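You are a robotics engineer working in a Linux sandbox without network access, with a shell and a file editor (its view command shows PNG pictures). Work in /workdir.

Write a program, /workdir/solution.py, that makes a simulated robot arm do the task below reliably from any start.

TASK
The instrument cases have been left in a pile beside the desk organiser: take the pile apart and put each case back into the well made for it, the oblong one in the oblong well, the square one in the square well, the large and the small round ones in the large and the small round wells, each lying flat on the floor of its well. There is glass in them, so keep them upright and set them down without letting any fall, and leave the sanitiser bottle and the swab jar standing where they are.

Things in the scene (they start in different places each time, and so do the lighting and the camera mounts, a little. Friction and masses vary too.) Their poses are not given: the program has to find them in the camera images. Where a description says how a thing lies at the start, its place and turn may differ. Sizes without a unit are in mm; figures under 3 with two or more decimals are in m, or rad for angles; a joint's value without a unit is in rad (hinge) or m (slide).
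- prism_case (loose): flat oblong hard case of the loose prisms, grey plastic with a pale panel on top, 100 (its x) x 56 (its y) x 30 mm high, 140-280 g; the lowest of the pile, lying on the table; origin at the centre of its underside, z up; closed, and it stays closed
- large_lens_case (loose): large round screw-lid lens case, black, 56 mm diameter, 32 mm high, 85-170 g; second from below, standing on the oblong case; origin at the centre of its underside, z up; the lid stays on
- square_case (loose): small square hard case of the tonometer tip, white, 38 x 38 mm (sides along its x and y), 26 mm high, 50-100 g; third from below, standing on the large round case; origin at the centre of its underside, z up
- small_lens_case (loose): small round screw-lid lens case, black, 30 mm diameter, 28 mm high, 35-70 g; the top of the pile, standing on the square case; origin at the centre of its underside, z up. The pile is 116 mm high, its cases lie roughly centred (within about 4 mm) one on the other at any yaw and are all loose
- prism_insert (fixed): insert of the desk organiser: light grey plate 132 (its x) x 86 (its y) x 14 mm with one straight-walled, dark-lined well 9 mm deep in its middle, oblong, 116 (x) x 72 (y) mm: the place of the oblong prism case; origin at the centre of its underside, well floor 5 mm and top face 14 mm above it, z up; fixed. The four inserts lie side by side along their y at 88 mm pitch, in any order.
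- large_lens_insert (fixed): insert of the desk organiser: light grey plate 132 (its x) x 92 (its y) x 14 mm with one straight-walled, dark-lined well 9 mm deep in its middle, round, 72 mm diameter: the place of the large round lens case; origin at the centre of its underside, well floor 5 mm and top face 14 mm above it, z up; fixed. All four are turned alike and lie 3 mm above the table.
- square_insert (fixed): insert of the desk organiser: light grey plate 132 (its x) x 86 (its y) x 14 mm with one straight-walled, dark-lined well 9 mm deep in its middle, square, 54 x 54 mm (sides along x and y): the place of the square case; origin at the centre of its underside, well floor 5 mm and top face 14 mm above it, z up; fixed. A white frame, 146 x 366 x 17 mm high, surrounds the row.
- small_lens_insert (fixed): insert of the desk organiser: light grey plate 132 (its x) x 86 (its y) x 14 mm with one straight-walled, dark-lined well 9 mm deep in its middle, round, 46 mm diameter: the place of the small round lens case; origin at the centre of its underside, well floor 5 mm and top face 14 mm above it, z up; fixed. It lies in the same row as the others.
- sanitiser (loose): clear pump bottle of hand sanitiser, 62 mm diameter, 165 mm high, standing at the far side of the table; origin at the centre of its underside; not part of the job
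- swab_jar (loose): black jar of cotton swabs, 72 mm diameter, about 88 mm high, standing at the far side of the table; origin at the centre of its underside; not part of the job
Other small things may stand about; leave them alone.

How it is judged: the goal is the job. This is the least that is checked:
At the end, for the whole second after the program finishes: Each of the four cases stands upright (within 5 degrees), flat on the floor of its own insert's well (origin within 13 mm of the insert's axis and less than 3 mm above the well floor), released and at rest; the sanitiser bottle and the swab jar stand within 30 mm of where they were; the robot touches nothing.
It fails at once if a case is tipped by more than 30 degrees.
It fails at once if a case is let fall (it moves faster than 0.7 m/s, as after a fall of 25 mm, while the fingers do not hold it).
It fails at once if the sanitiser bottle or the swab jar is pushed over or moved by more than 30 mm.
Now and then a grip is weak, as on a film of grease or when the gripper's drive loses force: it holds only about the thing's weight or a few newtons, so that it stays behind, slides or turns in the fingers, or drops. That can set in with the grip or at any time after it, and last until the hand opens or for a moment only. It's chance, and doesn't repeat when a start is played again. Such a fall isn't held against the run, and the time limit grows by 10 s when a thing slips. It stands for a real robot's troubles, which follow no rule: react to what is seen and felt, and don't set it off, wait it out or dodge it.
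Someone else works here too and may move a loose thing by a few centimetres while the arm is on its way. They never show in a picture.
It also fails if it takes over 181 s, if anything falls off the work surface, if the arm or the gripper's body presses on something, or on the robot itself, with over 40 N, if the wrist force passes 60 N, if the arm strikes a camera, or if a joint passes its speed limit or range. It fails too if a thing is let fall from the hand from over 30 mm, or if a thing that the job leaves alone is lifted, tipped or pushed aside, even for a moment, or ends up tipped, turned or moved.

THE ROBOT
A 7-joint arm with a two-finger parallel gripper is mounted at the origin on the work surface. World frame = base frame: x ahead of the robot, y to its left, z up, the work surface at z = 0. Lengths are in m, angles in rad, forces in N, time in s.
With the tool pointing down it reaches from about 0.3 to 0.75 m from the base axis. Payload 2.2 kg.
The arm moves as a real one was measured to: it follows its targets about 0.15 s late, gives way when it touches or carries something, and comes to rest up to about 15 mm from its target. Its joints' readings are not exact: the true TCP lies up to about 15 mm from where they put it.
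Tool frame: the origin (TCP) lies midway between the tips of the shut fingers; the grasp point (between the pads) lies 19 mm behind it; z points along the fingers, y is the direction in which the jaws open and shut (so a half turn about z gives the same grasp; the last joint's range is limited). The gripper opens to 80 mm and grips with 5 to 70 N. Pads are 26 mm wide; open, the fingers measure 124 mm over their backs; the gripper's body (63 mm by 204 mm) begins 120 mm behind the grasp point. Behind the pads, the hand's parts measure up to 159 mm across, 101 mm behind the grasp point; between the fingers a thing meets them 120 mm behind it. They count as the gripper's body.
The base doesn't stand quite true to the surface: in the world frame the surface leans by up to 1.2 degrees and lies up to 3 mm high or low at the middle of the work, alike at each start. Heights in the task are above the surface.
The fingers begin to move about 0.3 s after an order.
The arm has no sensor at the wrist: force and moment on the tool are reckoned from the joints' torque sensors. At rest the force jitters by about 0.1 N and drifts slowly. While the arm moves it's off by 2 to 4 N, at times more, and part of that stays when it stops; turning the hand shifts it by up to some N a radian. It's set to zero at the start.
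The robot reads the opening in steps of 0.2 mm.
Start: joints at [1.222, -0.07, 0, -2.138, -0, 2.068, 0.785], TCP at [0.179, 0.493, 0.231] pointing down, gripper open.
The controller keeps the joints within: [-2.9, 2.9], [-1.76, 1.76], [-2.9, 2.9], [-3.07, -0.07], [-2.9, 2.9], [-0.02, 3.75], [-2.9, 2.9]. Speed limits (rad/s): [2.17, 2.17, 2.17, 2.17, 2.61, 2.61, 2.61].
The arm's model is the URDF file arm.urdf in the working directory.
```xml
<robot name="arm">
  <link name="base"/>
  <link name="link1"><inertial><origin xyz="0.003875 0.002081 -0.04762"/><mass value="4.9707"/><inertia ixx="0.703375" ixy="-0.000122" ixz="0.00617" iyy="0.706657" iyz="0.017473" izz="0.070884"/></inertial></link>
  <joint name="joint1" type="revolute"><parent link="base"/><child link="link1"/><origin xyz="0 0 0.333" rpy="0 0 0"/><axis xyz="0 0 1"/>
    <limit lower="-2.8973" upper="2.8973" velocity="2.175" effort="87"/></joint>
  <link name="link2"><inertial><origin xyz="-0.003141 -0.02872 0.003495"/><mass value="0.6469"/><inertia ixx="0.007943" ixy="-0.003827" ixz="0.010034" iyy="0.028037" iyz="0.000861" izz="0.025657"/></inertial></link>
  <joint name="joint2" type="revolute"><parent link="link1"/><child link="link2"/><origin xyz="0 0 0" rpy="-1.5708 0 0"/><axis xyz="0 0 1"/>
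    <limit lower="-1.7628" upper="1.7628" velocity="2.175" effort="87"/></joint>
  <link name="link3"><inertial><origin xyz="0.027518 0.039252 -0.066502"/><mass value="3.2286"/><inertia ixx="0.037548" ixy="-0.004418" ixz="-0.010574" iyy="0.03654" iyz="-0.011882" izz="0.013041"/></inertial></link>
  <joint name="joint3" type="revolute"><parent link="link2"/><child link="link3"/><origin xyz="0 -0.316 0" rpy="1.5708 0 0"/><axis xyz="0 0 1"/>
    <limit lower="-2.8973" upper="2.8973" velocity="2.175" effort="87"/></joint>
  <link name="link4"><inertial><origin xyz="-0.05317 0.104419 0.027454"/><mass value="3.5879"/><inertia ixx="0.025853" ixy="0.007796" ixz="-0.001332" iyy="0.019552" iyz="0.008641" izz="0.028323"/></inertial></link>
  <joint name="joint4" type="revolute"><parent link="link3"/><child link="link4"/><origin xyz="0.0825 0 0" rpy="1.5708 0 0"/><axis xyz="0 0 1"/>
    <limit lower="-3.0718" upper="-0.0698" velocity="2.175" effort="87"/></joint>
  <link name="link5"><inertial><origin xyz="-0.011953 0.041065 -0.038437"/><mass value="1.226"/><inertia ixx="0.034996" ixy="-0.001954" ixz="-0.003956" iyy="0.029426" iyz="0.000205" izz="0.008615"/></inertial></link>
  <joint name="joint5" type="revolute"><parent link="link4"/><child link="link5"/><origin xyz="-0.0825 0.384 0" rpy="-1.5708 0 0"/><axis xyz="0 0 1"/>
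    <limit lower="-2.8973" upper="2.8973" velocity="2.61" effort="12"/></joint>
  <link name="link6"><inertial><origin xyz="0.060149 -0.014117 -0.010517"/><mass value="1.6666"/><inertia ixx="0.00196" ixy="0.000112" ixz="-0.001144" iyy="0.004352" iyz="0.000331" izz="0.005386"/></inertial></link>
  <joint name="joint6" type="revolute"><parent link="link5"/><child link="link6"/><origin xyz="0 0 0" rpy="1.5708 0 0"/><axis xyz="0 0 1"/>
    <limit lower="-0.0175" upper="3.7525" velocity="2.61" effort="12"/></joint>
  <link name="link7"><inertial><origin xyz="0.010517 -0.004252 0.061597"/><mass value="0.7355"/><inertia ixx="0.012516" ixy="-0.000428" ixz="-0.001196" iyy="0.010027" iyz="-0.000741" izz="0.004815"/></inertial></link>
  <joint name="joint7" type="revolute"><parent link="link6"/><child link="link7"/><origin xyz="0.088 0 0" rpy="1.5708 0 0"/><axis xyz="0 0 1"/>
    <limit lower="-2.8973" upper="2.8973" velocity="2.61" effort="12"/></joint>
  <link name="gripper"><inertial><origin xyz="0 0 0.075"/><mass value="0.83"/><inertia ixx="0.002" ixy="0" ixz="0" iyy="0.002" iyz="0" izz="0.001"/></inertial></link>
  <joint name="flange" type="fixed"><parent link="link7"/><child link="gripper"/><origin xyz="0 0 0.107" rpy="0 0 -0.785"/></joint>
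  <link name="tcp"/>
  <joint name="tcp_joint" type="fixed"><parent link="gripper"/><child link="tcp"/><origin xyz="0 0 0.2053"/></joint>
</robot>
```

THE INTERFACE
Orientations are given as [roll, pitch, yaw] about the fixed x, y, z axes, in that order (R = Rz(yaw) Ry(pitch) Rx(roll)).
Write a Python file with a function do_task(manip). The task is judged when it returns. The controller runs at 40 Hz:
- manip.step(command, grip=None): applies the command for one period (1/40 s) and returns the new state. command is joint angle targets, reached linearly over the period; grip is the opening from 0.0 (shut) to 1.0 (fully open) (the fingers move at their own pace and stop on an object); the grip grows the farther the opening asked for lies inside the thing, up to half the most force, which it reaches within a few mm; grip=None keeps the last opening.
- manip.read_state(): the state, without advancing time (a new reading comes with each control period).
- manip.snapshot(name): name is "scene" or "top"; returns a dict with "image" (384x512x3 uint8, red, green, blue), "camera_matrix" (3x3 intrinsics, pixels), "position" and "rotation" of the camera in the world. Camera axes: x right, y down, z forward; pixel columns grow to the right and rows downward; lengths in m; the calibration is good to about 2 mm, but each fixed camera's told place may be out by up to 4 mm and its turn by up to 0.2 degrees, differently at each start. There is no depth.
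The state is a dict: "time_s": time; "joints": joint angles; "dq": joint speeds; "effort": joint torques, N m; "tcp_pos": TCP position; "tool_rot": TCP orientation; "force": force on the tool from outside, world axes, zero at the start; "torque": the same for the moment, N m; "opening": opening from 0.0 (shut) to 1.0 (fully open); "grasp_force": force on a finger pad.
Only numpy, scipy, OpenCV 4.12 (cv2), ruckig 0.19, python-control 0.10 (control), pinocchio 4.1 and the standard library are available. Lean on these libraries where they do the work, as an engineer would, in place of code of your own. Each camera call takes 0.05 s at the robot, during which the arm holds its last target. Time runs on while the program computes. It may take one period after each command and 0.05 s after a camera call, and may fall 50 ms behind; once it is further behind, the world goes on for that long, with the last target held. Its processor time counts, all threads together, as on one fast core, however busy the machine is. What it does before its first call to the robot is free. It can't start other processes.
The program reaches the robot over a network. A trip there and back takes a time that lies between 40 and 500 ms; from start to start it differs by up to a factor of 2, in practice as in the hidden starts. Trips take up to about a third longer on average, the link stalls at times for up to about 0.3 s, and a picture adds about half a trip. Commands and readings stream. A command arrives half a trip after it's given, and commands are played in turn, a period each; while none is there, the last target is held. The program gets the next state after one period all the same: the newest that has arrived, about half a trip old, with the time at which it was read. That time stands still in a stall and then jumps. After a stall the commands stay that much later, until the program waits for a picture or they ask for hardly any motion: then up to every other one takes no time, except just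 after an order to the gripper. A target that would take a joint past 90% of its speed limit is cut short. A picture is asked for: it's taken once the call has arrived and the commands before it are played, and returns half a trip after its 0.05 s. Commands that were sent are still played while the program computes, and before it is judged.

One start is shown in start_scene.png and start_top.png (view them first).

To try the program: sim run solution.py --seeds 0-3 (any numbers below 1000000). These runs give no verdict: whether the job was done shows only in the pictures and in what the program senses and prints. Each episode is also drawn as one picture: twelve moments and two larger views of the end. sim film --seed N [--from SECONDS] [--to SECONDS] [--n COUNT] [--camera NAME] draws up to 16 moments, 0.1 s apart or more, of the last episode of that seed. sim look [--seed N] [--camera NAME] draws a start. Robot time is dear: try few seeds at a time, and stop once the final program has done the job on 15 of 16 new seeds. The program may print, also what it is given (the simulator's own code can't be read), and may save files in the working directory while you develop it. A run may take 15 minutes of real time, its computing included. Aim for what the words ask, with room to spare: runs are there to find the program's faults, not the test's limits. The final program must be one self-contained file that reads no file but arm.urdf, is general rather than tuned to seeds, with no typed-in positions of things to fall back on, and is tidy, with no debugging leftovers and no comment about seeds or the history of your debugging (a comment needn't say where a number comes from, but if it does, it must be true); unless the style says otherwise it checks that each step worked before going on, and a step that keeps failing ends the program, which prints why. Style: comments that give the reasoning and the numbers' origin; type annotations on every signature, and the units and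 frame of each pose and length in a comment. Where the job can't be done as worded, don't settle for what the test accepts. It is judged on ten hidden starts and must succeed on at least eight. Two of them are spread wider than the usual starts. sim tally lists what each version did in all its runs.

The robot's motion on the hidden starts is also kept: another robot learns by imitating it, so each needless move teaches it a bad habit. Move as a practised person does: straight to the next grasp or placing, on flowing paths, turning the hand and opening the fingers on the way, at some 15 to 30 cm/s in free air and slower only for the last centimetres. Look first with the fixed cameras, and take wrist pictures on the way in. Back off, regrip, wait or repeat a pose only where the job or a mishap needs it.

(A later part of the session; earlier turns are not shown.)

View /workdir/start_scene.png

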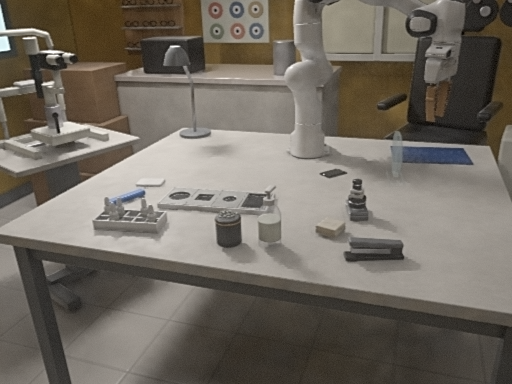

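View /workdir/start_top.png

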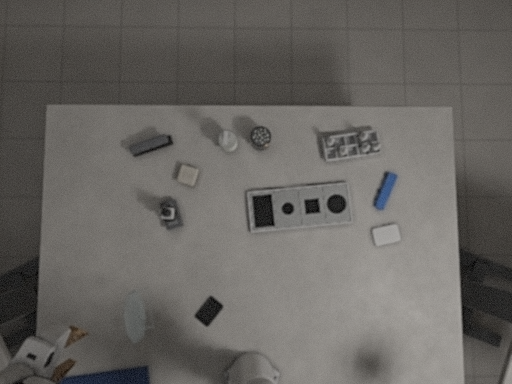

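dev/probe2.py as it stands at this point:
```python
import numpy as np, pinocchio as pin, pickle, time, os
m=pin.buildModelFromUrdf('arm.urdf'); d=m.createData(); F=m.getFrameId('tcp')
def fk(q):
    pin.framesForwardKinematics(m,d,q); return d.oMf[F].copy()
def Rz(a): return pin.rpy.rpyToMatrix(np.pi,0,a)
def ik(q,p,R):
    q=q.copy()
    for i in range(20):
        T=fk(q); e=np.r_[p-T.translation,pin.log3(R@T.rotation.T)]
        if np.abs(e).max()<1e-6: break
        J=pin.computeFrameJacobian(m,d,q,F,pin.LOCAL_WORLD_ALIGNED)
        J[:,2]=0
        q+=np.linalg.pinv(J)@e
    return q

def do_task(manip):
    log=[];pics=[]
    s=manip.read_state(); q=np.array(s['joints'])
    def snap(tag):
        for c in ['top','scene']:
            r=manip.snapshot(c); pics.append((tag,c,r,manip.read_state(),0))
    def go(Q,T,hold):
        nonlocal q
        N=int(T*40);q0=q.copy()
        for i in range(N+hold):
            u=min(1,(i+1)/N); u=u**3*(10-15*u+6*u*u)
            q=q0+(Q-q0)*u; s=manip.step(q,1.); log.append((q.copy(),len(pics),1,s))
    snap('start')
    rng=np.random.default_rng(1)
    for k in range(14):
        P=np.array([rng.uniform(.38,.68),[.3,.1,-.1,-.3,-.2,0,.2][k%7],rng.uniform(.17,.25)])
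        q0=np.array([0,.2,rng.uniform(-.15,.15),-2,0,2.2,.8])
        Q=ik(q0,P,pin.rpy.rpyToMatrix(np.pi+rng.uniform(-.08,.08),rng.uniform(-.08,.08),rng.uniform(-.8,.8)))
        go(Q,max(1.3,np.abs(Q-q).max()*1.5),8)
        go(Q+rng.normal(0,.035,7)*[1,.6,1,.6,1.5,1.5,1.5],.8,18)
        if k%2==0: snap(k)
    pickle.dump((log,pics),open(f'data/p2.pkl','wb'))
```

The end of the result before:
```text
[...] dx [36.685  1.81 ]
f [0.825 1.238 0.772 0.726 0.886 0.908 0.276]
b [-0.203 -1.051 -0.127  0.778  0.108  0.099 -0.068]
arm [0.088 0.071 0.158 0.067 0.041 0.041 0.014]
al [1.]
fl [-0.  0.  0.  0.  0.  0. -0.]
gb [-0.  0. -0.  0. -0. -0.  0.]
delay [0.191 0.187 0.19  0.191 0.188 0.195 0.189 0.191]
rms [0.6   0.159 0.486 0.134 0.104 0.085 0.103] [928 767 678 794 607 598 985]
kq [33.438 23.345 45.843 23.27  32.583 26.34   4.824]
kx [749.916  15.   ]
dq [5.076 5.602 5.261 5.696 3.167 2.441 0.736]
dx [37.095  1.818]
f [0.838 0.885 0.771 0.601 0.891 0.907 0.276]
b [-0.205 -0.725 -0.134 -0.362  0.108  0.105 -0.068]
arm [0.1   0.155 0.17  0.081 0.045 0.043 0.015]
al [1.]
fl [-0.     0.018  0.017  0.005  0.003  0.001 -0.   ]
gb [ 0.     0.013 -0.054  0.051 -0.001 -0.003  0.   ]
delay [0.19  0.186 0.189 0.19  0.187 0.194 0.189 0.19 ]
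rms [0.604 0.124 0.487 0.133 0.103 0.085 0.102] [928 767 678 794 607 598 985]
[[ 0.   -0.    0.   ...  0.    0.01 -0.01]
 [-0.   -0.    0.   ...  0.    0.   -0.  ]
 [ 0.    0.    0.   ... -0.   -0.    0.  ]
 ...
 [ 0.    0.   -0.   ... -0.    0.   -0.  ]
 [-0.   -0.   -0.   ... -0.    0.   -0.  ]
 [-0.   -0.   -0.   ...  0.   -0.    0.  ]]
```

```bash
cd /workdir; cat > dev/id3.py <<'E'
exec(open('dev/id2.py').read().split('def res')[0])
def fk(q): pin.framesForwardKinematics(m,d,q); return d.oMf[F].copy()
Kq=np.array([40,30,50,25,35,25,10.]);Kx=np.array([750,750,750,15,15,15.]);Dq=np.array([4,6,5,5,3,2,1.]);Dx=np.array([37,37,37,2,2,2.])
best=[]
for dl in (.18,.185,.19,.195,.2):
  R=[];V=[];A=[];GG=[]
  for (tt,tc,qc,q,dq,ddq,J,Ma,G) in segs:
    c=np.array([np.interp(tt,tc+dl,qc[:,j]) for j in range(7)]).T
    for i in range(len(tt)):
        a=fk(c[i]);b=fk(q[i]);e=np.r_[a.translation-b.translation,pin.log3(a.rotation@b.rotation.T)]
        R.append(Kq*(c[i]-q[i])-Dq*dq[i]+J[i].T@(Kx*e-Dx*(J[i]@dq[i]))-Ma[i]);V.append(dq[i]);A.append(ddq[i]);GG.append(G[i])
  R,V,A,GG=map(np.array,(R,V,A,GG));print(dl)
  for j in range(7):
    w=(abs(V[:,j])>.008)&(abs(V).max(1)<.25)
    X=np.c_[np.sign(V[w,j]),np.ones(w.sum()),V[w,j],A[w,j]]
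    for XX in (X,np.c_[X,GG[w,j],abs(GG[w,j])*X[:,0]]):
      c=np.linalg.lstsq(XX,R[w,j],rcond=None)[0];print('  ',j,w.sum(),c,np.std(R[w,j]-XX@c).round(3),end='')
    print()
E
python dev/id3.py
```

```text
2 110 0.0416000000000003
4 220 0.10829999999999984
6 258 0.09999999999999964
8 252 0.041600000000002524
10 220 0.04159999999999897
12 234 0.041600000000002524
14 220 0.041700000000005844
16 149 0.04169999999999874
0.18
   0 391 [ 0.971 -0.238  3.602  0.318] 0.247   0 391 [ 0.971 -0.238  3.602  0.318  0.     0.   ] 0.247
   1 264 [ 1.49  -1.062  0.975  0.262] 0.15   1 264 [ 0.86  -0.892  0.861  0.323  0.009  0.023] 0.105
   2 345 [ 0.836 -0.134  1.81   0.404] 0.236   2 345 [ 0.805 -0.138  2.017  0.405  0.005  0.083] 0.235
   3 310 [0.761 0.762 2.202 0.245] 0.096   3 310 [ 1.72  -1.284  2.213  0.262  0.091 -0.043] 0.095
   4 300 [0.951 0.104 0.617 0.117] 0.032   4 300 [ 0.928 -0.045  0.623  0.123  0.276  0.039] 0.029
   5 356 [0.879 0.087 0.6   0.095] 0.1   5 356 [ 0.608 -0.115  0.589  0.097  0.087  0.117] 0.099
   6 462 [ 0.379 -0.071  0.284  0.056] 0.021   6 462 [ 0.387 -0.072  0.285  0.055 -1.702 -2.485] 0.019
0.185
   0 391 [ 0.955 -0.234  2.523  0.186] 0.228   0 391 [ 0.955 -0.234  2.523  0.186  0.     0.   ] 0.228
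   1 264 [ 1.466 -1.066  0.698  0.205] 0.142   1 264 [ 0.881 -0.84   0.572  0.257  0.011  0.021] 0.097
   2 345 [ 0.795 -0.114  1.234  0.253] 0.214   2 345 [ 0.765 -0.118  1.437  0.253 -0.008  0.08 ] 0.213
   3 310 [0.756 0.759 1.555 0.164] 0.091   3 310 [ 1.684 -1.83   1.581  0.187  0.115 -0.042] 0.088
   4 300 [0.95  0.106 0.381 0.092] 0.029   4 300 [ 0.935 -0.026  0.389  0.097  0.244  0.025] 0.027
   5 356 [0.879 0.086 0.381 0.068] 0.097   5 356 [ 0.608 -0.044  0.372  0.067  0.056  0.118] 0.096
   6 462 [ 0.377 -0.072  0.201  0.044] 0.017   6 462 [ 0.382 -0.072  0.203  0.043 -1.868 -1.631] 0.015
0.19
   0 391 [ 0.94  -0.229  1.441  0.055] 0.229   0 391 [ 0.94  -0.229  1.441  0.055  0.     0.   ] 0.229
   1 264 [ 1.443 -1.07   0.418  0.148] 0.139   1 264 [ 0.899 -0.787  0.279  0.192  0.013  0.02 ] 0.093
   2 345 [ 0.755 -0.094  0.659  0.103] 0.228   2 345 [ 0.725 -0.098  0.854  0.104 -0.019  0.075] 0.227
   3 310 [0.75  0.755 0.905 0.084] 0.094   3 310 [ 1.652 -2.36   0.946  0.113  0.139 -0.041] 0.091
   4 300 [0.949 0.108 0.142 0.067] 0.027   4 300 [ 0.941 -0.006  0.152  0.071  0.21   0.01 ] 0.026
   5 356 [0.88  0.086 0.158 0.04 ] 0.095   5 356 [0.611 0.032 0.151 0.038 0.023 0.116] 0.095
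   6 462 [ 0.374 -0.073  0.118  0.033] 0.016   6 462 [ 0.376 -0.072  0.121  0.032 -2.057 -0.78 ] 0.013
0.195
   0 391 [ 0.926 -0.225  0.359 -0.07 ] 0.248   0 391 [ 0.926 -0.225  0.359 -0.07   0.     0.   ] 0.248
   1 264 [ 1.419 -1.074  0.138  0.091] 0.14   1 264 [ 0.917 -0.734 -0.013  0.127  0.014  0.019] 0.096
   2 345 [ 0.715 -0.074  0.085 -0.04 ] 0.269   2 345 [ 0.689 -0.078  0.262 -0.04  -0.027  0.067] 0.268
   3 310 [0.745 0.751 0.253 0.005] 0.107   3 310 [ 1.616 -2.888  0.309  0.038  0.162 -0.04 ] 0.102
   4 300 [ 0.948  0.11  -0.104  0.042] 0.027   4 300 [ 0.949  0.013 -0.092  0.046  0.179 -0.005] 0.026
   5 356 [ 0.88   0.085 -0.067  0.013] 0.094   5 356 [ 0.615  0.11  -0.072  0.008 -0.011  0.115] 0.093
   6 462 [ 0.371 -0.074  0.036  0.022] 0.019   6 462 [ 0.371 -0.072  0.039  0.021 -2.262  0.025] 0.016
0.2
   0 391 [ 0.913 -0.222 -0.723 -0.192] 0.28   0 391 [ 0.913 -0.222 -0.723 -0.192 -0.    -0.   ] 0.28
   1 264 [ 1.395 -1.078 -0.141  0.035] 0.146   1 264 [ 0.935 -0.681 -0.306  0.062  0.016  0.018] 0.103
   2 345 [ 0.676 -0.054 -0.487 -0.181] 0.327   2 345 [ 0.653 -0.058 -0.336 -0.181 -0.035  0.056] 0.326
   3 310 [ 0.74   0.748 -0.401 -0.075] 0.125   3 310 [ 1.577 -3.412 -0.33  -0.036  0.185 -0.038] 0.119
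   4 300 [ 0.947  0.112 -0.354  0.018] 0.028   4 300 [ 0.956  0.032 -0.339  0.021  0.15  -0.021] 0.027
   5 356 [ 0.88   0.085 -0.293 -0.015] 0.093   5 356 [ 0.619  0.189 -0.295 -0.021 -0.046  0.114] 0.092
   6 462 [ 0.369 -0.074 -0.046  0.011] 0.024   6 462 [ 0.366 -0.072 -0.043  0.01  -2.476  0.806] 0.021
```

```bash
cd /workdir; cat > dev/probe3.py <<'E'
import pickle,time
def do_task(manip):
    pics=[]
    for c in ['top','scene']:
        r=manip.snapshot(c); pics.append(('start',c,r,manip.read_state(),0))
    n=f'{time.time_ns()}'; print(n, manip.read_state()['time_s'])
    pickle.dump(([],pics),open(f'data/s_{n}.pkl','wb'))
E
sim run dev/probe3.py --seeds 2-21 > /tmp/o.txt; python - <<'E'
import re,os
t=open('/tmp/o.txt').read()
for s,n,tt in re.findall(r'seed (\d+): ran.*?printed:\s+(\d+) ([\d.]+)',t,re.S):
    os.rename(f'/workdir/data/s_{n}.pkl',f'/workdir/data/s{int(s):02d}.pkl'); print(s,tt,end='; ')
E
cat > dev/v2.py <<'E'
import pinocchio as pin,pickle,glob,cv2,numpy as np
rows=[]
for f in sorted(glob.glob('data/p1_*'))+['data/p2.pkl']:
    log,pics=pickle.load(open(f,'rb')); a=[];b=[]
    P=[p for p in pics if p[1]=='scene']; P=[P[0]]+P[-7:][:5]
    for tag,c,r,s,t0 in P:
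        K=r['camera_matrix'];R=pin.rpy.rpyToMatrix(r['rotation']);x=K@R.T@(s['tcp_pos']-r['position']);x=x[:2]/x[2]
        x0,y0=int(x[0])-30,int(x[1])-50
        im=r['image'][y0:y0+60,x0:x0+60].astype(np.float32)
        F=im@np.array([1,-1.5,.5],np.float32)
        up=lambda z:cv2.resize(z,None,fx=5,fy=5,interpolation=cv2.INTER_NEAREST)
        a.append(up(im[...,::-1].copy()));b.append(up(np.dstack([F*8+60]*3)))
    rows+=[np.hstack(a),np.hstack(b)]
cv2.imwrite('/tmp/a.png',np.clip(np.vstack(rows),0,255).astype(np.uint8))
E
python dev/v2.py
```

View /tmp/a.png

```text
2 0.5167; 3 0.3833; 4 0.4583; 5 0.575; 6 0.4167; 7 0.5083; 8 0.5667; 9 0.4167; 10 0.3833; 11 0.5333; 12 0.6417; 13 0.6; 14 0.475; 15 0.6083; 16 0.6417; 17 0.4667; 18 0.5667; 19 0.4167; 20 0.6083; 21 0.5417;
```

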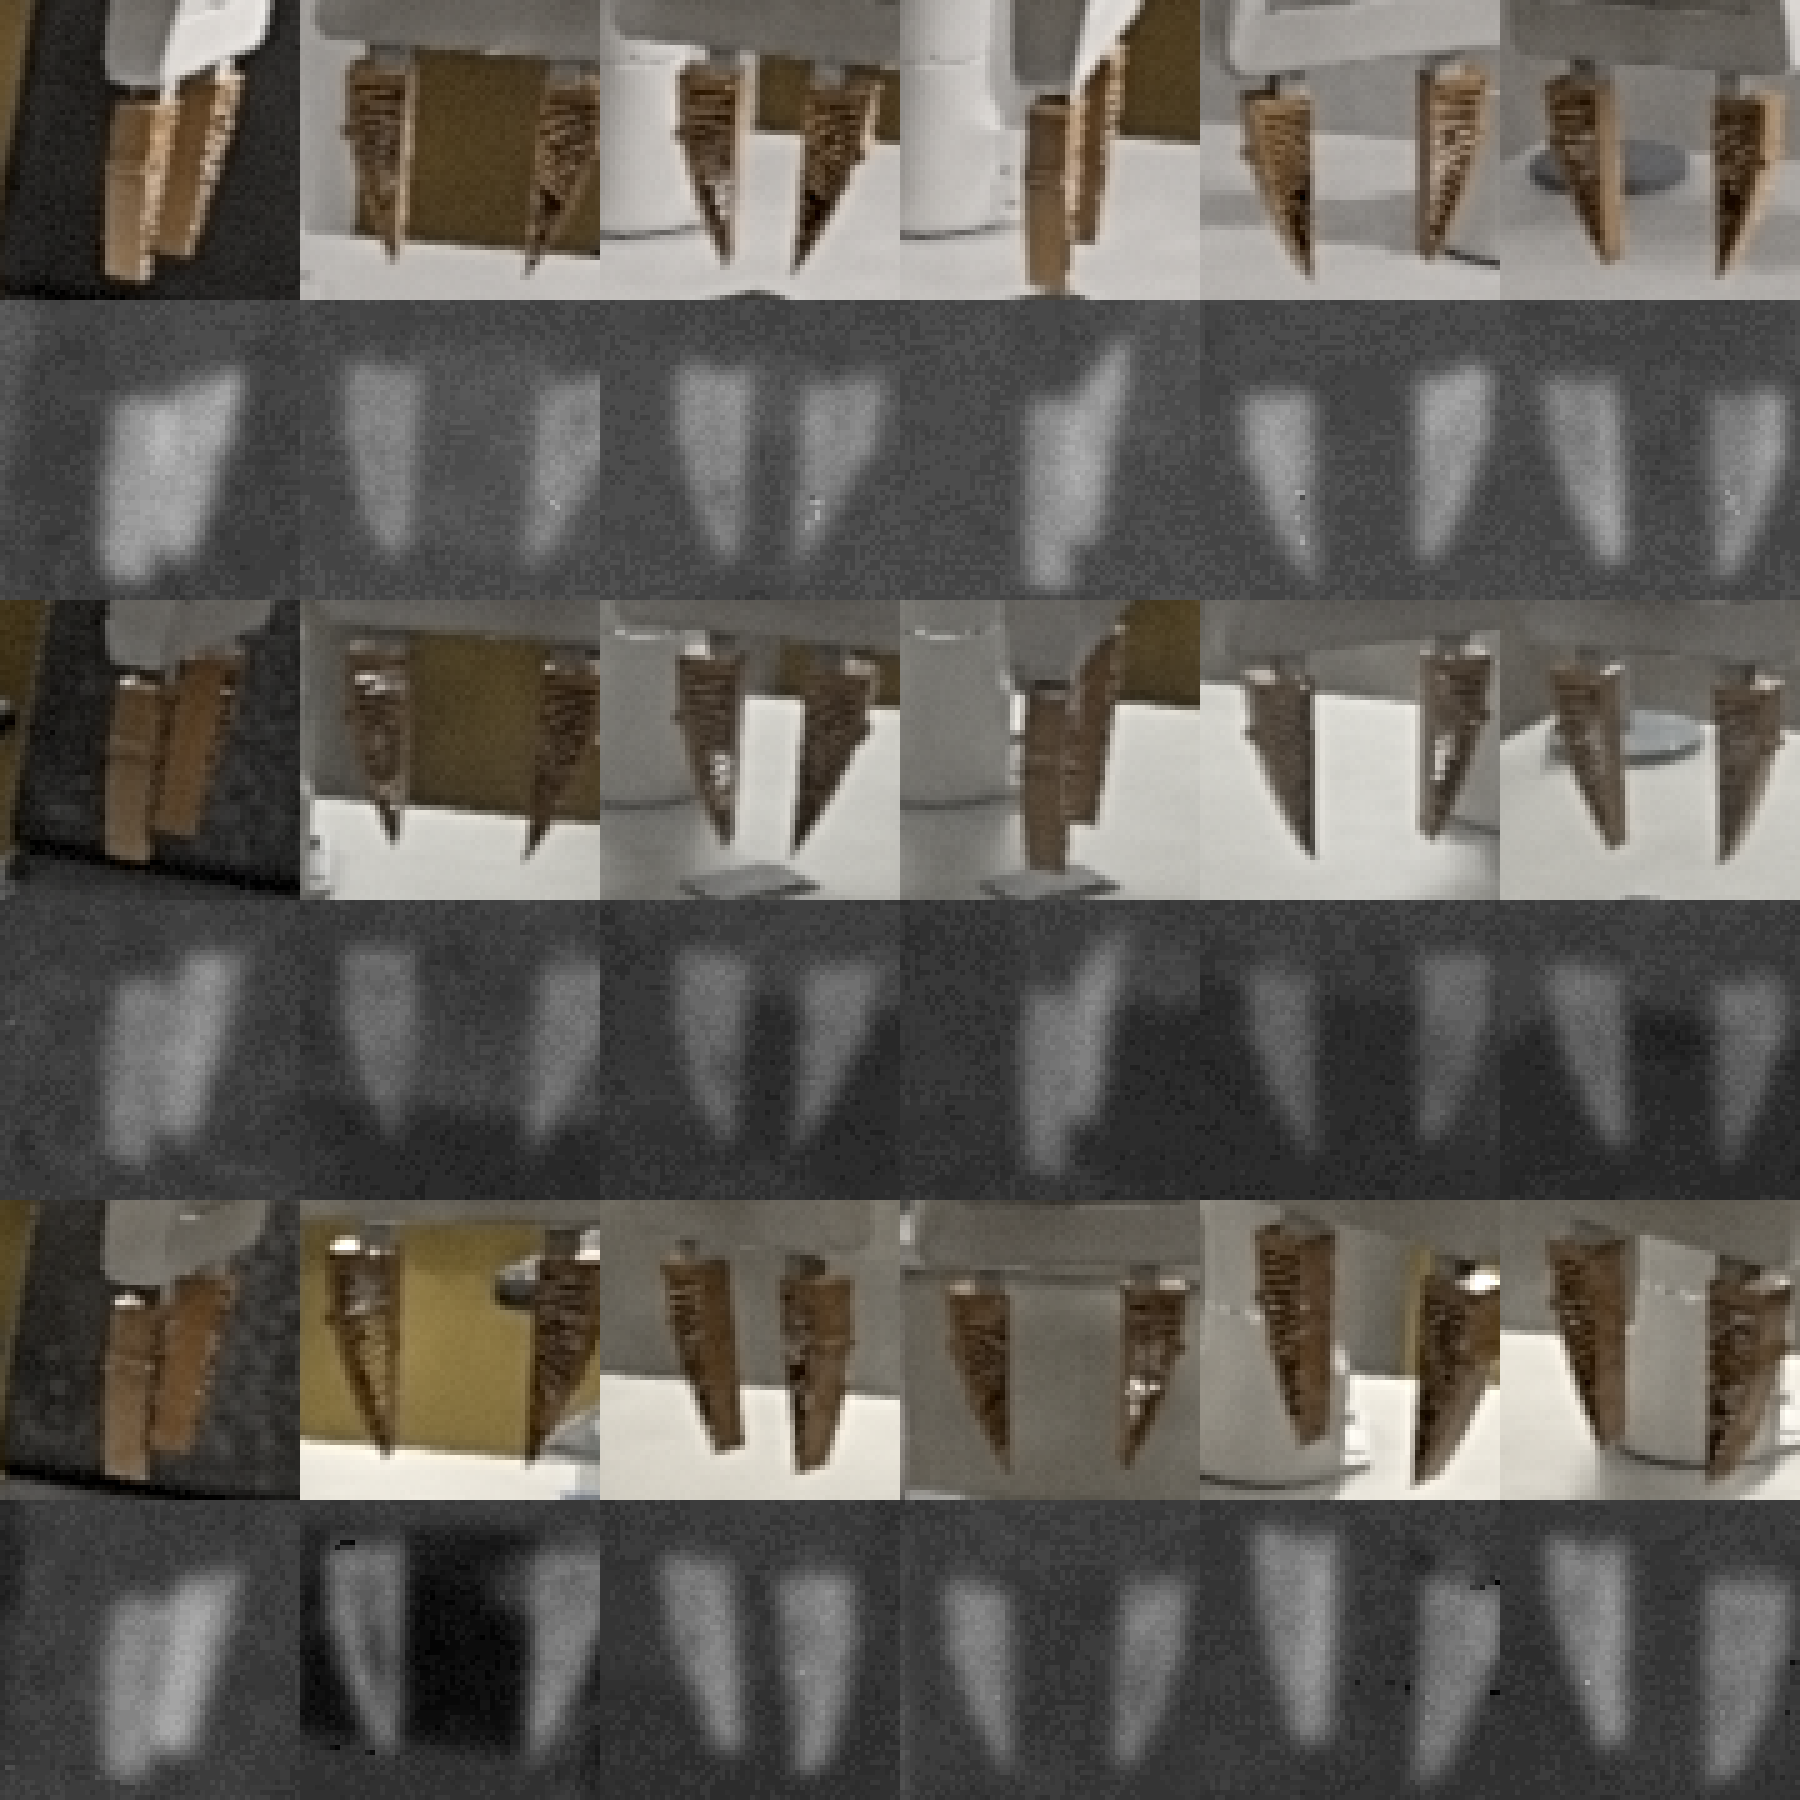

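```bash
cd /workdir; cat > dev/vis.py <<'E'
from __future__ import annotations

from dataclasses import dataclass, replace
from itertools import combinations
from typing import Any, Callable, Iterator, Optional, Sequence

import cv2
import numpy as np
import pinocchio as pin
from scipy.linalg import block_diag

Array = np.ndarray
cv2.setNumThreads(1)

MODEL = pin.buildModelFromUrdf("arm.urdf")
DATA = MODEL.createData()
TCP, FLANGE = MODEL.getFrameId("tcp"), MODEL.getFrameId("gripper")

@dataclass(frozen=True)
class Kind:
    name: str
    length: float
    width: float
    height: float
    period: float
    shade: float

PRISM = Kind("oblong case", 0.100, 0.056, 0.030, np.pi, 0.5)
LARGE = Kind("large round case", 0.056, 0.056, 0.032, 0.0, 0.3)
SQUARE = Kind("square case", 0.038, 0.038, 0.026, np.pi / 2, 0.85)
SMALL = Kind("small round case", 0.030, 0.030, 0.028, 0.0, 0.3)
PILE = (PRISM, LARGE, SQUARE, SMALL)
CLEARANCE=0.008; PLATE=0.017; FLOOR=0.008; PITCH=0.088; MAX_OPEN=0.08

def turn(yaw): return pin.rpy.rpyToMatrix(0.0, 0.0, yaw)
def wrap(a,period): return (a+period/2)%period-period/2
def tool_pose(q):
    pin.framesForwardKinematics(MODEL, DATA, q)
    return DATA.oMf[TCP].copy()

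@dataclass(frozen=True)
class Camera:
    matrix: Array
    rotation: Array
    position: Array
    def project(self, points):
        h = (points - self.position) @ self.rotation @ self.matrix.T
        return h[..., :2] / h[..., 2:]
    def ray(self, pixel):
        return self.rotation @ np.linalg.solve(self.matrix, np.r_[pixel, 1.0])
    def corrected(self, e):
        return Camera(self.matrix, pin.exp3(e[3:]) @ self.rotation, self.position + e[:3])
    def shifted(self, pixels):
        matrix = self.matrix.copy(); matrix[:2, 2] += pixels
        return Camera(matrix, self.rotation, self.position)

@dataclass(frozen=True)
class Solid:
    """Convex body between two matching rings, anticlockwise seen from the upper one's side"""
    lower: Array
    upper: Array
    shade: float

def outline(length,width,is_round):
    if is_round:
        a=np.arange(24)*np.pi/12
        return np.c_[np.cos(a),np.sin(a),np.zeros(24)]*width/2*1.006
    return np.array([[1,1,0],[-1,1,0],[-1,-1,0],[1,-1,0]])*[length/2,width/2,0]

def upright(ring,base,yaw,height,shade):
    lower=ring@turn(yaw).T+base
    return Solid(lower,lower+[0,0,height],shade)

FINE=5
REGIONS=7
def coverage(solids,camera,box,blur):
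    x,y,w,h=box
    labels=np.zeros((h*FINE,w*FINE),np.uint8)
    for i,s in enumerate(solids):
        n=len(s.lower)
        px=np.rint((((camera.project(np.vstack([s.lower,s.upper]))-[x,y]+.5)*FINE-.5)*16)).astype(np.int32)
        lo,up=px[:n],px[n:]
        nxt=np.arange(1,n+1)%n
        a,b=(lo[nxt]-lo).astype(float),(up-lo).astype(float)
        quads=np.stack([lo,lo[nxt],up[nxt],up],1)
        for k in np.flatnonzero(a[:,0]*b[:,1]-a[:,1]*b[:,0]<0):
            cv2.fillConvexPoly(labels,quads[k],int(2+i*REGIONS+k*(REGIONS-1)//n),shift=4)
        cv2.fillConvexPoly(labels,up,1+i*REGIONS,shift=4)
    return labels

def shrink(fine,blur):
    h,w=fine.shape[:2]
    return cv2.GaussianBlur(cv2.resize(fine,(w//FINE,h//FINE),interpolation=cv2.INTER_AREA),(0,0),blur)

@dataclass
class View:
    image: Array
    camera: Camera
    blur: float
    visible: Array
    noise: float

def window(solids,view,margin):
    px=view.camera.project(np.vstack([r for s in solids for r in (s.lower,s.upper)]))
    size=view.image.shape[::-1]
    lo=np.clip(np.floor(px.min(0))-margin,0,np.array(size)-4).astype(int)
    hi=np.clip(np.ceil(px.max(0))+margin+1,lo+4,size).astype(int)
    return (*lo,*(hi-lo))
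def crop(im,box):
    x,y,w,h=box; return im[y:y+h,x:x+w]

def hats(n,spacing=7):
    k=max(2,int(round(n/spacing))+1)
    return np.maximum(0,1-abs(np.linspace(0,k-1,n)[:,None]-np.arange(k)))

class Patch:
    def __init__(self,view,solids):
        self.view=view
        self.box=box=window(solids,view,5)
        self.seen=crop(view.image,box).ravel()
        inside=shrink((coverage(solids,view.camera,box,0)>0).astype(np.float32),.5)>.3
        near=cv2.dilate(inside.astype(np.uint8),cv2.getStructuringElement(cv2.MORPH_ELLIPSE,(9,9)))>0
        self.use=np.flatnonzero(near&crop(view.visible,box))
        self.seen=self.seen[self.use]
        rows,cols=hats(box[3]),hats(box[2])
        self.field=(rows[self.use//box[2],:,None]*cols[self.use%box[2],None,:]).reshape(len(self.use),-1)
        nr,nc=rows.shape[1],cols.shape[1]
        d=np.vstack([np.kron(np.diff(np.eye(nr),axis=0),np.eye(nc)),np.kron(np.eye(nr),np.diff(np.eye(nc),axis=0))])
        self.smooth=.3*d.T@d+1e-6*np.eye(nr*nc)
        yy,xx=np.mgrid[:box[3]*FINE,:box[2]*FINE]//FINE
        self.cell=(yy*box[2]+xx).ravel()
        self.weight=np.ones(len(self.use))
        self.level=np.median(crop(view.image,box)[near&~inside])
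    def explain(self,solids,camera):
        labels=coverage(solids,camera,self.box,0)
        n=1+len(solids)*REGIONS
        cover=np.bincount(self.cell*n+labels.ravel(),minlength=self.box[2]*self.box[3]*n).reshape(self.box[3],self.box[2],n).astype(np.float32)/FINE**2
        self.shown=shown=np.flatnonzero(cover.any((0,1))[1:])
        cover=cv2.GaussianBlur(cover[...,np.r_[0,shown+1]],(0,0),self.view.blur).reshape(-1,len(shown)+1)[self.use]
        self.basis=np.hstack([cover[:,1:],cover[:,:1]*self.field])
        usual=np.repeat([s.shade*self.level for s in solids],REGIONS)
        self.prior=block_diag(np.eye(len(shown))*.15,self.smooth)
        mean=np.r_[usual[shown],np.full(len(self.smooth),self.level)]
        for _ in range(2):
            wb=self.basis*self.weight[:,None]
            self.normal=wb.T@self.basis+self.prior
            c=np.linalg.solve(self.normal,wb.T@self.seen+self.prior@mean)
            self.residual=self.seen-self.basis@c
            self.weight=1/(1+(self.residual/(2*self.view.noise))**2)
        usual[shown]=c[:len(shown)]
        self.colours=np.r_[0,usual]
        self.ground=self.field@c[len(shown):]
        return 4*np.log(1/self.weight).sum()+(c-mean)@self.prior@(c-mean)/self.view.noise**2
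    def paint(self,solids,camera):
        labels=coverage(solids,camera,self.box,0)
        table=np.zeros((2,256),np.float32); table[0,:len(self.colours)]=self.colours; table[1,0]=1
        body,rest=(shrink(cv2.LUT(labels,t),self.view.blur).ravel()[self.use] for t in table)
        return body+rest*self.ground
    def information(self,jac):
        wj=jac*self.weight[:,None]; cross=self.basis.T@wj
        return (wj.T@jac-cross.T@np.linalg.solve(self.normal,cross))/self.view.noise**2, wj.T@self.residual/self.view.noise**2

def fit(views,build,start,steps,prior,rounds=6,mean=None):
    """build(x)->solids; last two params shift the last view"""
    x=start.copy(); mean=start if mean is None else mean
    def cam(k,x): return views[k].camera.shifted(x[-2:]) if k==len(views)-1 else views[k].camera
    patches=[Patch(replace(v,camera=cam(k,x)),build(x)) for k,v in enumerate(views)]
    for it in range(rounds):
        info=prior.copy(); pull=prior@(mean-x); solids=build(x); cost=0
        if it%3==0: nudged=[(x+d,build(x+d),x-d,build(x-d)) for d in np.diag(steps)]; jacs=[]
        for k,p in enumerate(patches):
            cost+=p.explain(solids,cam(k,x))
            if it%3==0: jacs.append(np.array([p.paint(sa,cam(k,a))-p.paint(sb,cam(k,b)) for a,sa,b,sb in nudged]).T/(2*steps))
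            H,g=p.information(jacs[k]); info+=H/6; pull+=g/6
        step=np.linalg.solve(info,pull)
        x+=np.clip(1.3*step,-2*steps,2*steps)
    return x,np.linalg.inv(info),cost,patches

def views_of(pics):
    out={}
    for tag,c,r,s,t0 in pics:
        cam=Camera(r['camera_matrix'],pin.rpy.rpyToMatrix(r['rotation']),r['position'])
        im=r['image'].astype(np.float32); g=im.mean(2)
        out[c]=View(g,cam,BLUR[c],np.ones(g.shape,bool),NOISE[c])
        out[c+'_o']=View(im@np.float32([1,-1.5,.5]),cam,1.3,np.ones(g.shape,bool),1.5)
    return out
BLUR={'top':.9,'scene':.5};NOISE={'top':4.,'scene':8.}

def fingers(pose,opening,g=(.002,.021,.031,.060,.118,.026,.026,0)):
    t0,t1,t2,z1,z2,w0,w1,z0=g
    out=[]
    for side in (1,-1):
        y=opening/2
        for (za,ta,wa),(zb,tb,wb) in (((z0,t0,w0),(z1,t1,(w0+w1)/2)),((z1,t1,(w0+w1)/2),(z2,t2,w1))):
            ring=lambda z,t,w:(np.array([[w/2,y,-z],[w/2,y+t,-z],[-w/2,y+t,-z],[-w/2,y,-z]])[::-1]*[side,side,1])@pose.rotation.T+pose.translation
            out.append(Solid(ring(za,ta,wa),ring(zb,tb,wb),1))
    return out
def show(patches,s=6):
    o=[]
    for p in patches:
        h,w=p.box[3],p.box[2]; a=crop(p.view.image,p.box); b=np.zeros(h*w);b[p.use]=p.seen-p.residual; r=np.zeros(h*w);r[p.use]=p.residual
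        k=200/max(a.max(),1)
        im=np.vstack([a*k,b.reshape(h,w)*k,128+r.reshape(h,w)*2*k])
        o.append(cv2.resize(np.clip(im,0,255).astype(np.uint8),None,fx=s,fy=s,interpolation=cv2.INTER_NEAREST))
    return o
def sheet(ims,fn,W=1800):
    rows=[[]]
    for i in ims:
        if sum(a.shape[1] for a in rows[-1])+i.shape[1]>W: rows.append([])
        rows[-1].append(i)
    R=[]
    for r in rows:
        H=max(a.shape[0] for a in r); z=np.hstack([np.pad(a,[(0,H-a.shape[0]),(0,0)]+[(0,0)]*(a.ndim-2)) for a in r]); R.append(np.pad(z,[(0,4),(0,W-z.shape[1])]+[(0,0)]*(z.ndim-2)))
    cv2.imwrite(fn,np.vstack(R))
E
cat > dev/t_hand.py <<'E'
import sys; sys.path.insert(0,'dev')
from vis import *
import pickle,glob,time
np.set_printoptions(precision=2,suppress=True,linewidth=200)
ims=[];G=[];C=[];out=[]
for f in sorted(glob.glob('data/p1_*'))+['data/p2.pkl']:
    log,pics=pickle.load(open(f,'rb')); print(f)
    for i in range(0,len(pics),2):
        if pics[i][0]=='start' and i>0: continue
        V=views_of(pics[i:i+2]); s=pics[i+1][3]; T=tool_pose(s['joints']); v=V['scene_o']
        g0=np.array((.002,.021,.031,.060,.118,.026,.026,0))
        def build(x):
            S=fingers(T,s['opening']*.08,x[:8])
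            return S if np.linalg.norm(S[0].lower[0]-v.camera.position)>np.linalg.norm(S[2].lower[0]-v.camera.position) else S[2:]+S[:2]
        x=np.r_[g0,0,0]
        x,cov,c,P=fit([v],build,x,np.r_[np.ones(8)*.0015,.6,.6],np.diag(1/np.r_[np.ones(8)*1e-6,5,5]**2))
        x,cov,c,P=fit([v],build,x,np.r_[np.ones(8)*.0015,.6,.6],np.diag(1/np.r_[.003,.005,.005,1e-6,.008,.004,.004,1e-6,5,5]**2),9)
        G.append(x[:8]); ims+=show(P,3)
        # cap
        pin.forwardKinematics(MODEL,DATA,s['joints']); J=DATA.oMi[7].copy(); vt=V['top']
        def b2(x):
            ring=(outline(0,x[0],True)*[1,-1,1]+[0,0,-.085])@J.rotation.T+J.translation
            return [Solid(ring,ring,.3)]
        y=np.r_[.075,0,0]
        if i:
          for _ in range(3): y,cov2,c,P=fit([vt],b2,y,np.r_[.002,.6,.6],np.diag(1/np.r_[.02,9,9]**2),6)
          ims+=show(P,3)
        print(T.translation,x[:8]*1000,x[8:],np.sqrt(np.diag(cov))[8:],'cap',y*[1000,1,1])
print(np.median(G,0)*1000); sheet(ims,'/tmp/a.png')
E
OMP_NUM_THREADS=1 python dev/t_hand.py
```

View /tmp/a.png

```text
data/p1_1799222924435.pkl
[0.18 0.49 0.23] [  3.77  25.77  37.94  60.   116.94  28.    25.19  -0.  ] [-1.11  1.09] [0.23 0.35] cap [75.  0.  0.]
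[0.44 0.25 0.2 ] [  0.68  28.05  37.51  60.   116.77  26.05  27.02   0.  ] [0.84 1.67] [0.29 1.06] cap [64.03  2.13  0.09]
[0.49 0.2  0.14] [  1.99  27.81  37.87  60.   116.99  25.72  26.72   0.  ] [0.99 1.56] [0.26 0.9 ] cap [64.33  1.19  0.66]
[0.49 0.2  0.14] [  3.24  23.78  35.03  60.   116.05  24.59  21.24  -0.  ] [1.26 1.14] [0.22 0.44] cap [64.33  1.2   0.72]
[0.5  0.   0.14] [  3.47  29.94  39.01  60.   115.25  25.49  21.68   0.  ] [1.1  0.73] [0.24 0.84] cap [64.95 -1.27  1.17]
[ 0.5  -0.25  0.14] [  2.55  27.59  34.98  60.   120.43  27.34  28.53   0.  ] [2.41 2.12] [0.18 0.5 ] cap [64.27 -4.43  0.7 ]
[ 0.5  -0.25  0.14] [  3.37  27.3   35.19  60.   116.36  24.92  24.92   0.  ] [2.45 1.2 ] [0.32 0.58] cap [64.15 -4.54  0.68]
[ 0.42 -0.1   0.06] [  2.13  24.69  30.51  60.   117.97  26.62  26.13  -0.  ] [2.   1.04] [0.17 0.44] cap [66.01 -2.13  0.59]
data/p1_1799222925945.pkl
[0.18 0.49 0.23] [  2.95  25.2   33.56  60.   119.58  26.26  28.35   0.  ] [-0.15 -2.38] [0.31 0.44] cap [75.  0.  0.]
[0.44 0.25 0.2 ] [ -0.58  28.07  37.48  60.   118.2   25.51  25.9    0.  ] [ 1.55 -1.61] [0.31 1.01] cap [63.97  3.55 -3.76]
[0.49 0.2  0.14] [  1.9   28.06  36.41  60.   114.35  25.98  26.94   0.  ] [ 1.97 -1.91] [0.3  1.08] cap [64.94  2.57 -2.19]
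[0.49 0.2  0.14] [  2.75  23.94  31.94  60.   109.7   22.93  22.25   0.  ] [ 1.77 -2.86] [0.28 0.49] cap [64.82  2.65 -2.33]
[0.5  0.   0.14] [ -8.56  21.06  33.16  60.   115.57  24.45  24.8    0.  ] [ 0.62 -1.45] [0.39 1.03] cap [65.67  0.51 -2.16]
[ 0.5  -0.25  0.14] [  2.14  26.89  36.32  60.   114.26  24.15  25.81   0.  ] [ 2.88 -1.19] [0.26 0.69] cap [64.   -2.2  -2.11]
[ 0.5  -0.25  0.14] [  1.55  23.59  33.45  60.   120.49  25.79  26.64   0.  ] [ 2.99 -1.26] [0.39 0.75] cap [64.43 -2.2  -2.26]
[ 0.42 -0.1   0.06] [  1.7   22.39  31.69  60.   115.    24.31  23.57   0.  ] [ 2.5  -2.39] [0.22 0.58] cap [66.64 -0.47 -2.24]
data/p2.pkl
[0.18 0.49 0.23] [  2.71  26.81  34.52  60.   114.79  26.49  26.09   0.  ] [-1.6   0.86] [0.25 0.35] cap [75.  0.  0.]
[0.54 0.29 0.24] [  4.62  30.52  39.76  60.   118.9   25.73  27.05   0.  ] [1.16 0.45] [0.18 0.79] cap [64.3   4.37 -1.78]
[ 0.55 -0.08  0.2 ] [  2.23  24.35  34.05  60.   118.12  22.68  27.1    0.  ] [2.09 0.75] [0.16 0.39] cap [65.43  0.04 -0.64]
[ 0.43 -0.2   0.24] [  3.95  29.77  37.55  60.   117.13  26.35  25.36  -0.  ] [ 1.23 -0.08] [0.26 1.06] cap [65.79  0.01 -1.65]
[0.63 0.19 0.22] [  3.11  26.99  37.36  60.   115.54  22.33  22.86   0.  ] [ 2.27 -0.03] [0.15 0.51] cap [62.09  3.3   0.94]
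[0.63 0.11 0.2 ] [  1.63  26.29  36.06  60.   118.89  23.48  25.23   0.  ] [2.15 1.  ] [0.14 0.42] cap [62.68  2.74  0.81]
[ 0.44 -0.33  0.21] [  3.32  29.1   38.08  60.   121.67  26.75  26.83   0.  ] [2.04 1.58] [0.22 0.82] cap [61.58 -2.26 -0.25]
[0.49 0.   0.26] [  3.55  29.92  36.46  60.   120.18  26.21  26.53  -0.  ] [1.45 1.42] [0.31 0.88] cap [66.36  0.94 -2.18]
[  2.63  26.94  36.19  60.   116.96  25.73  26.     0.  ]
```

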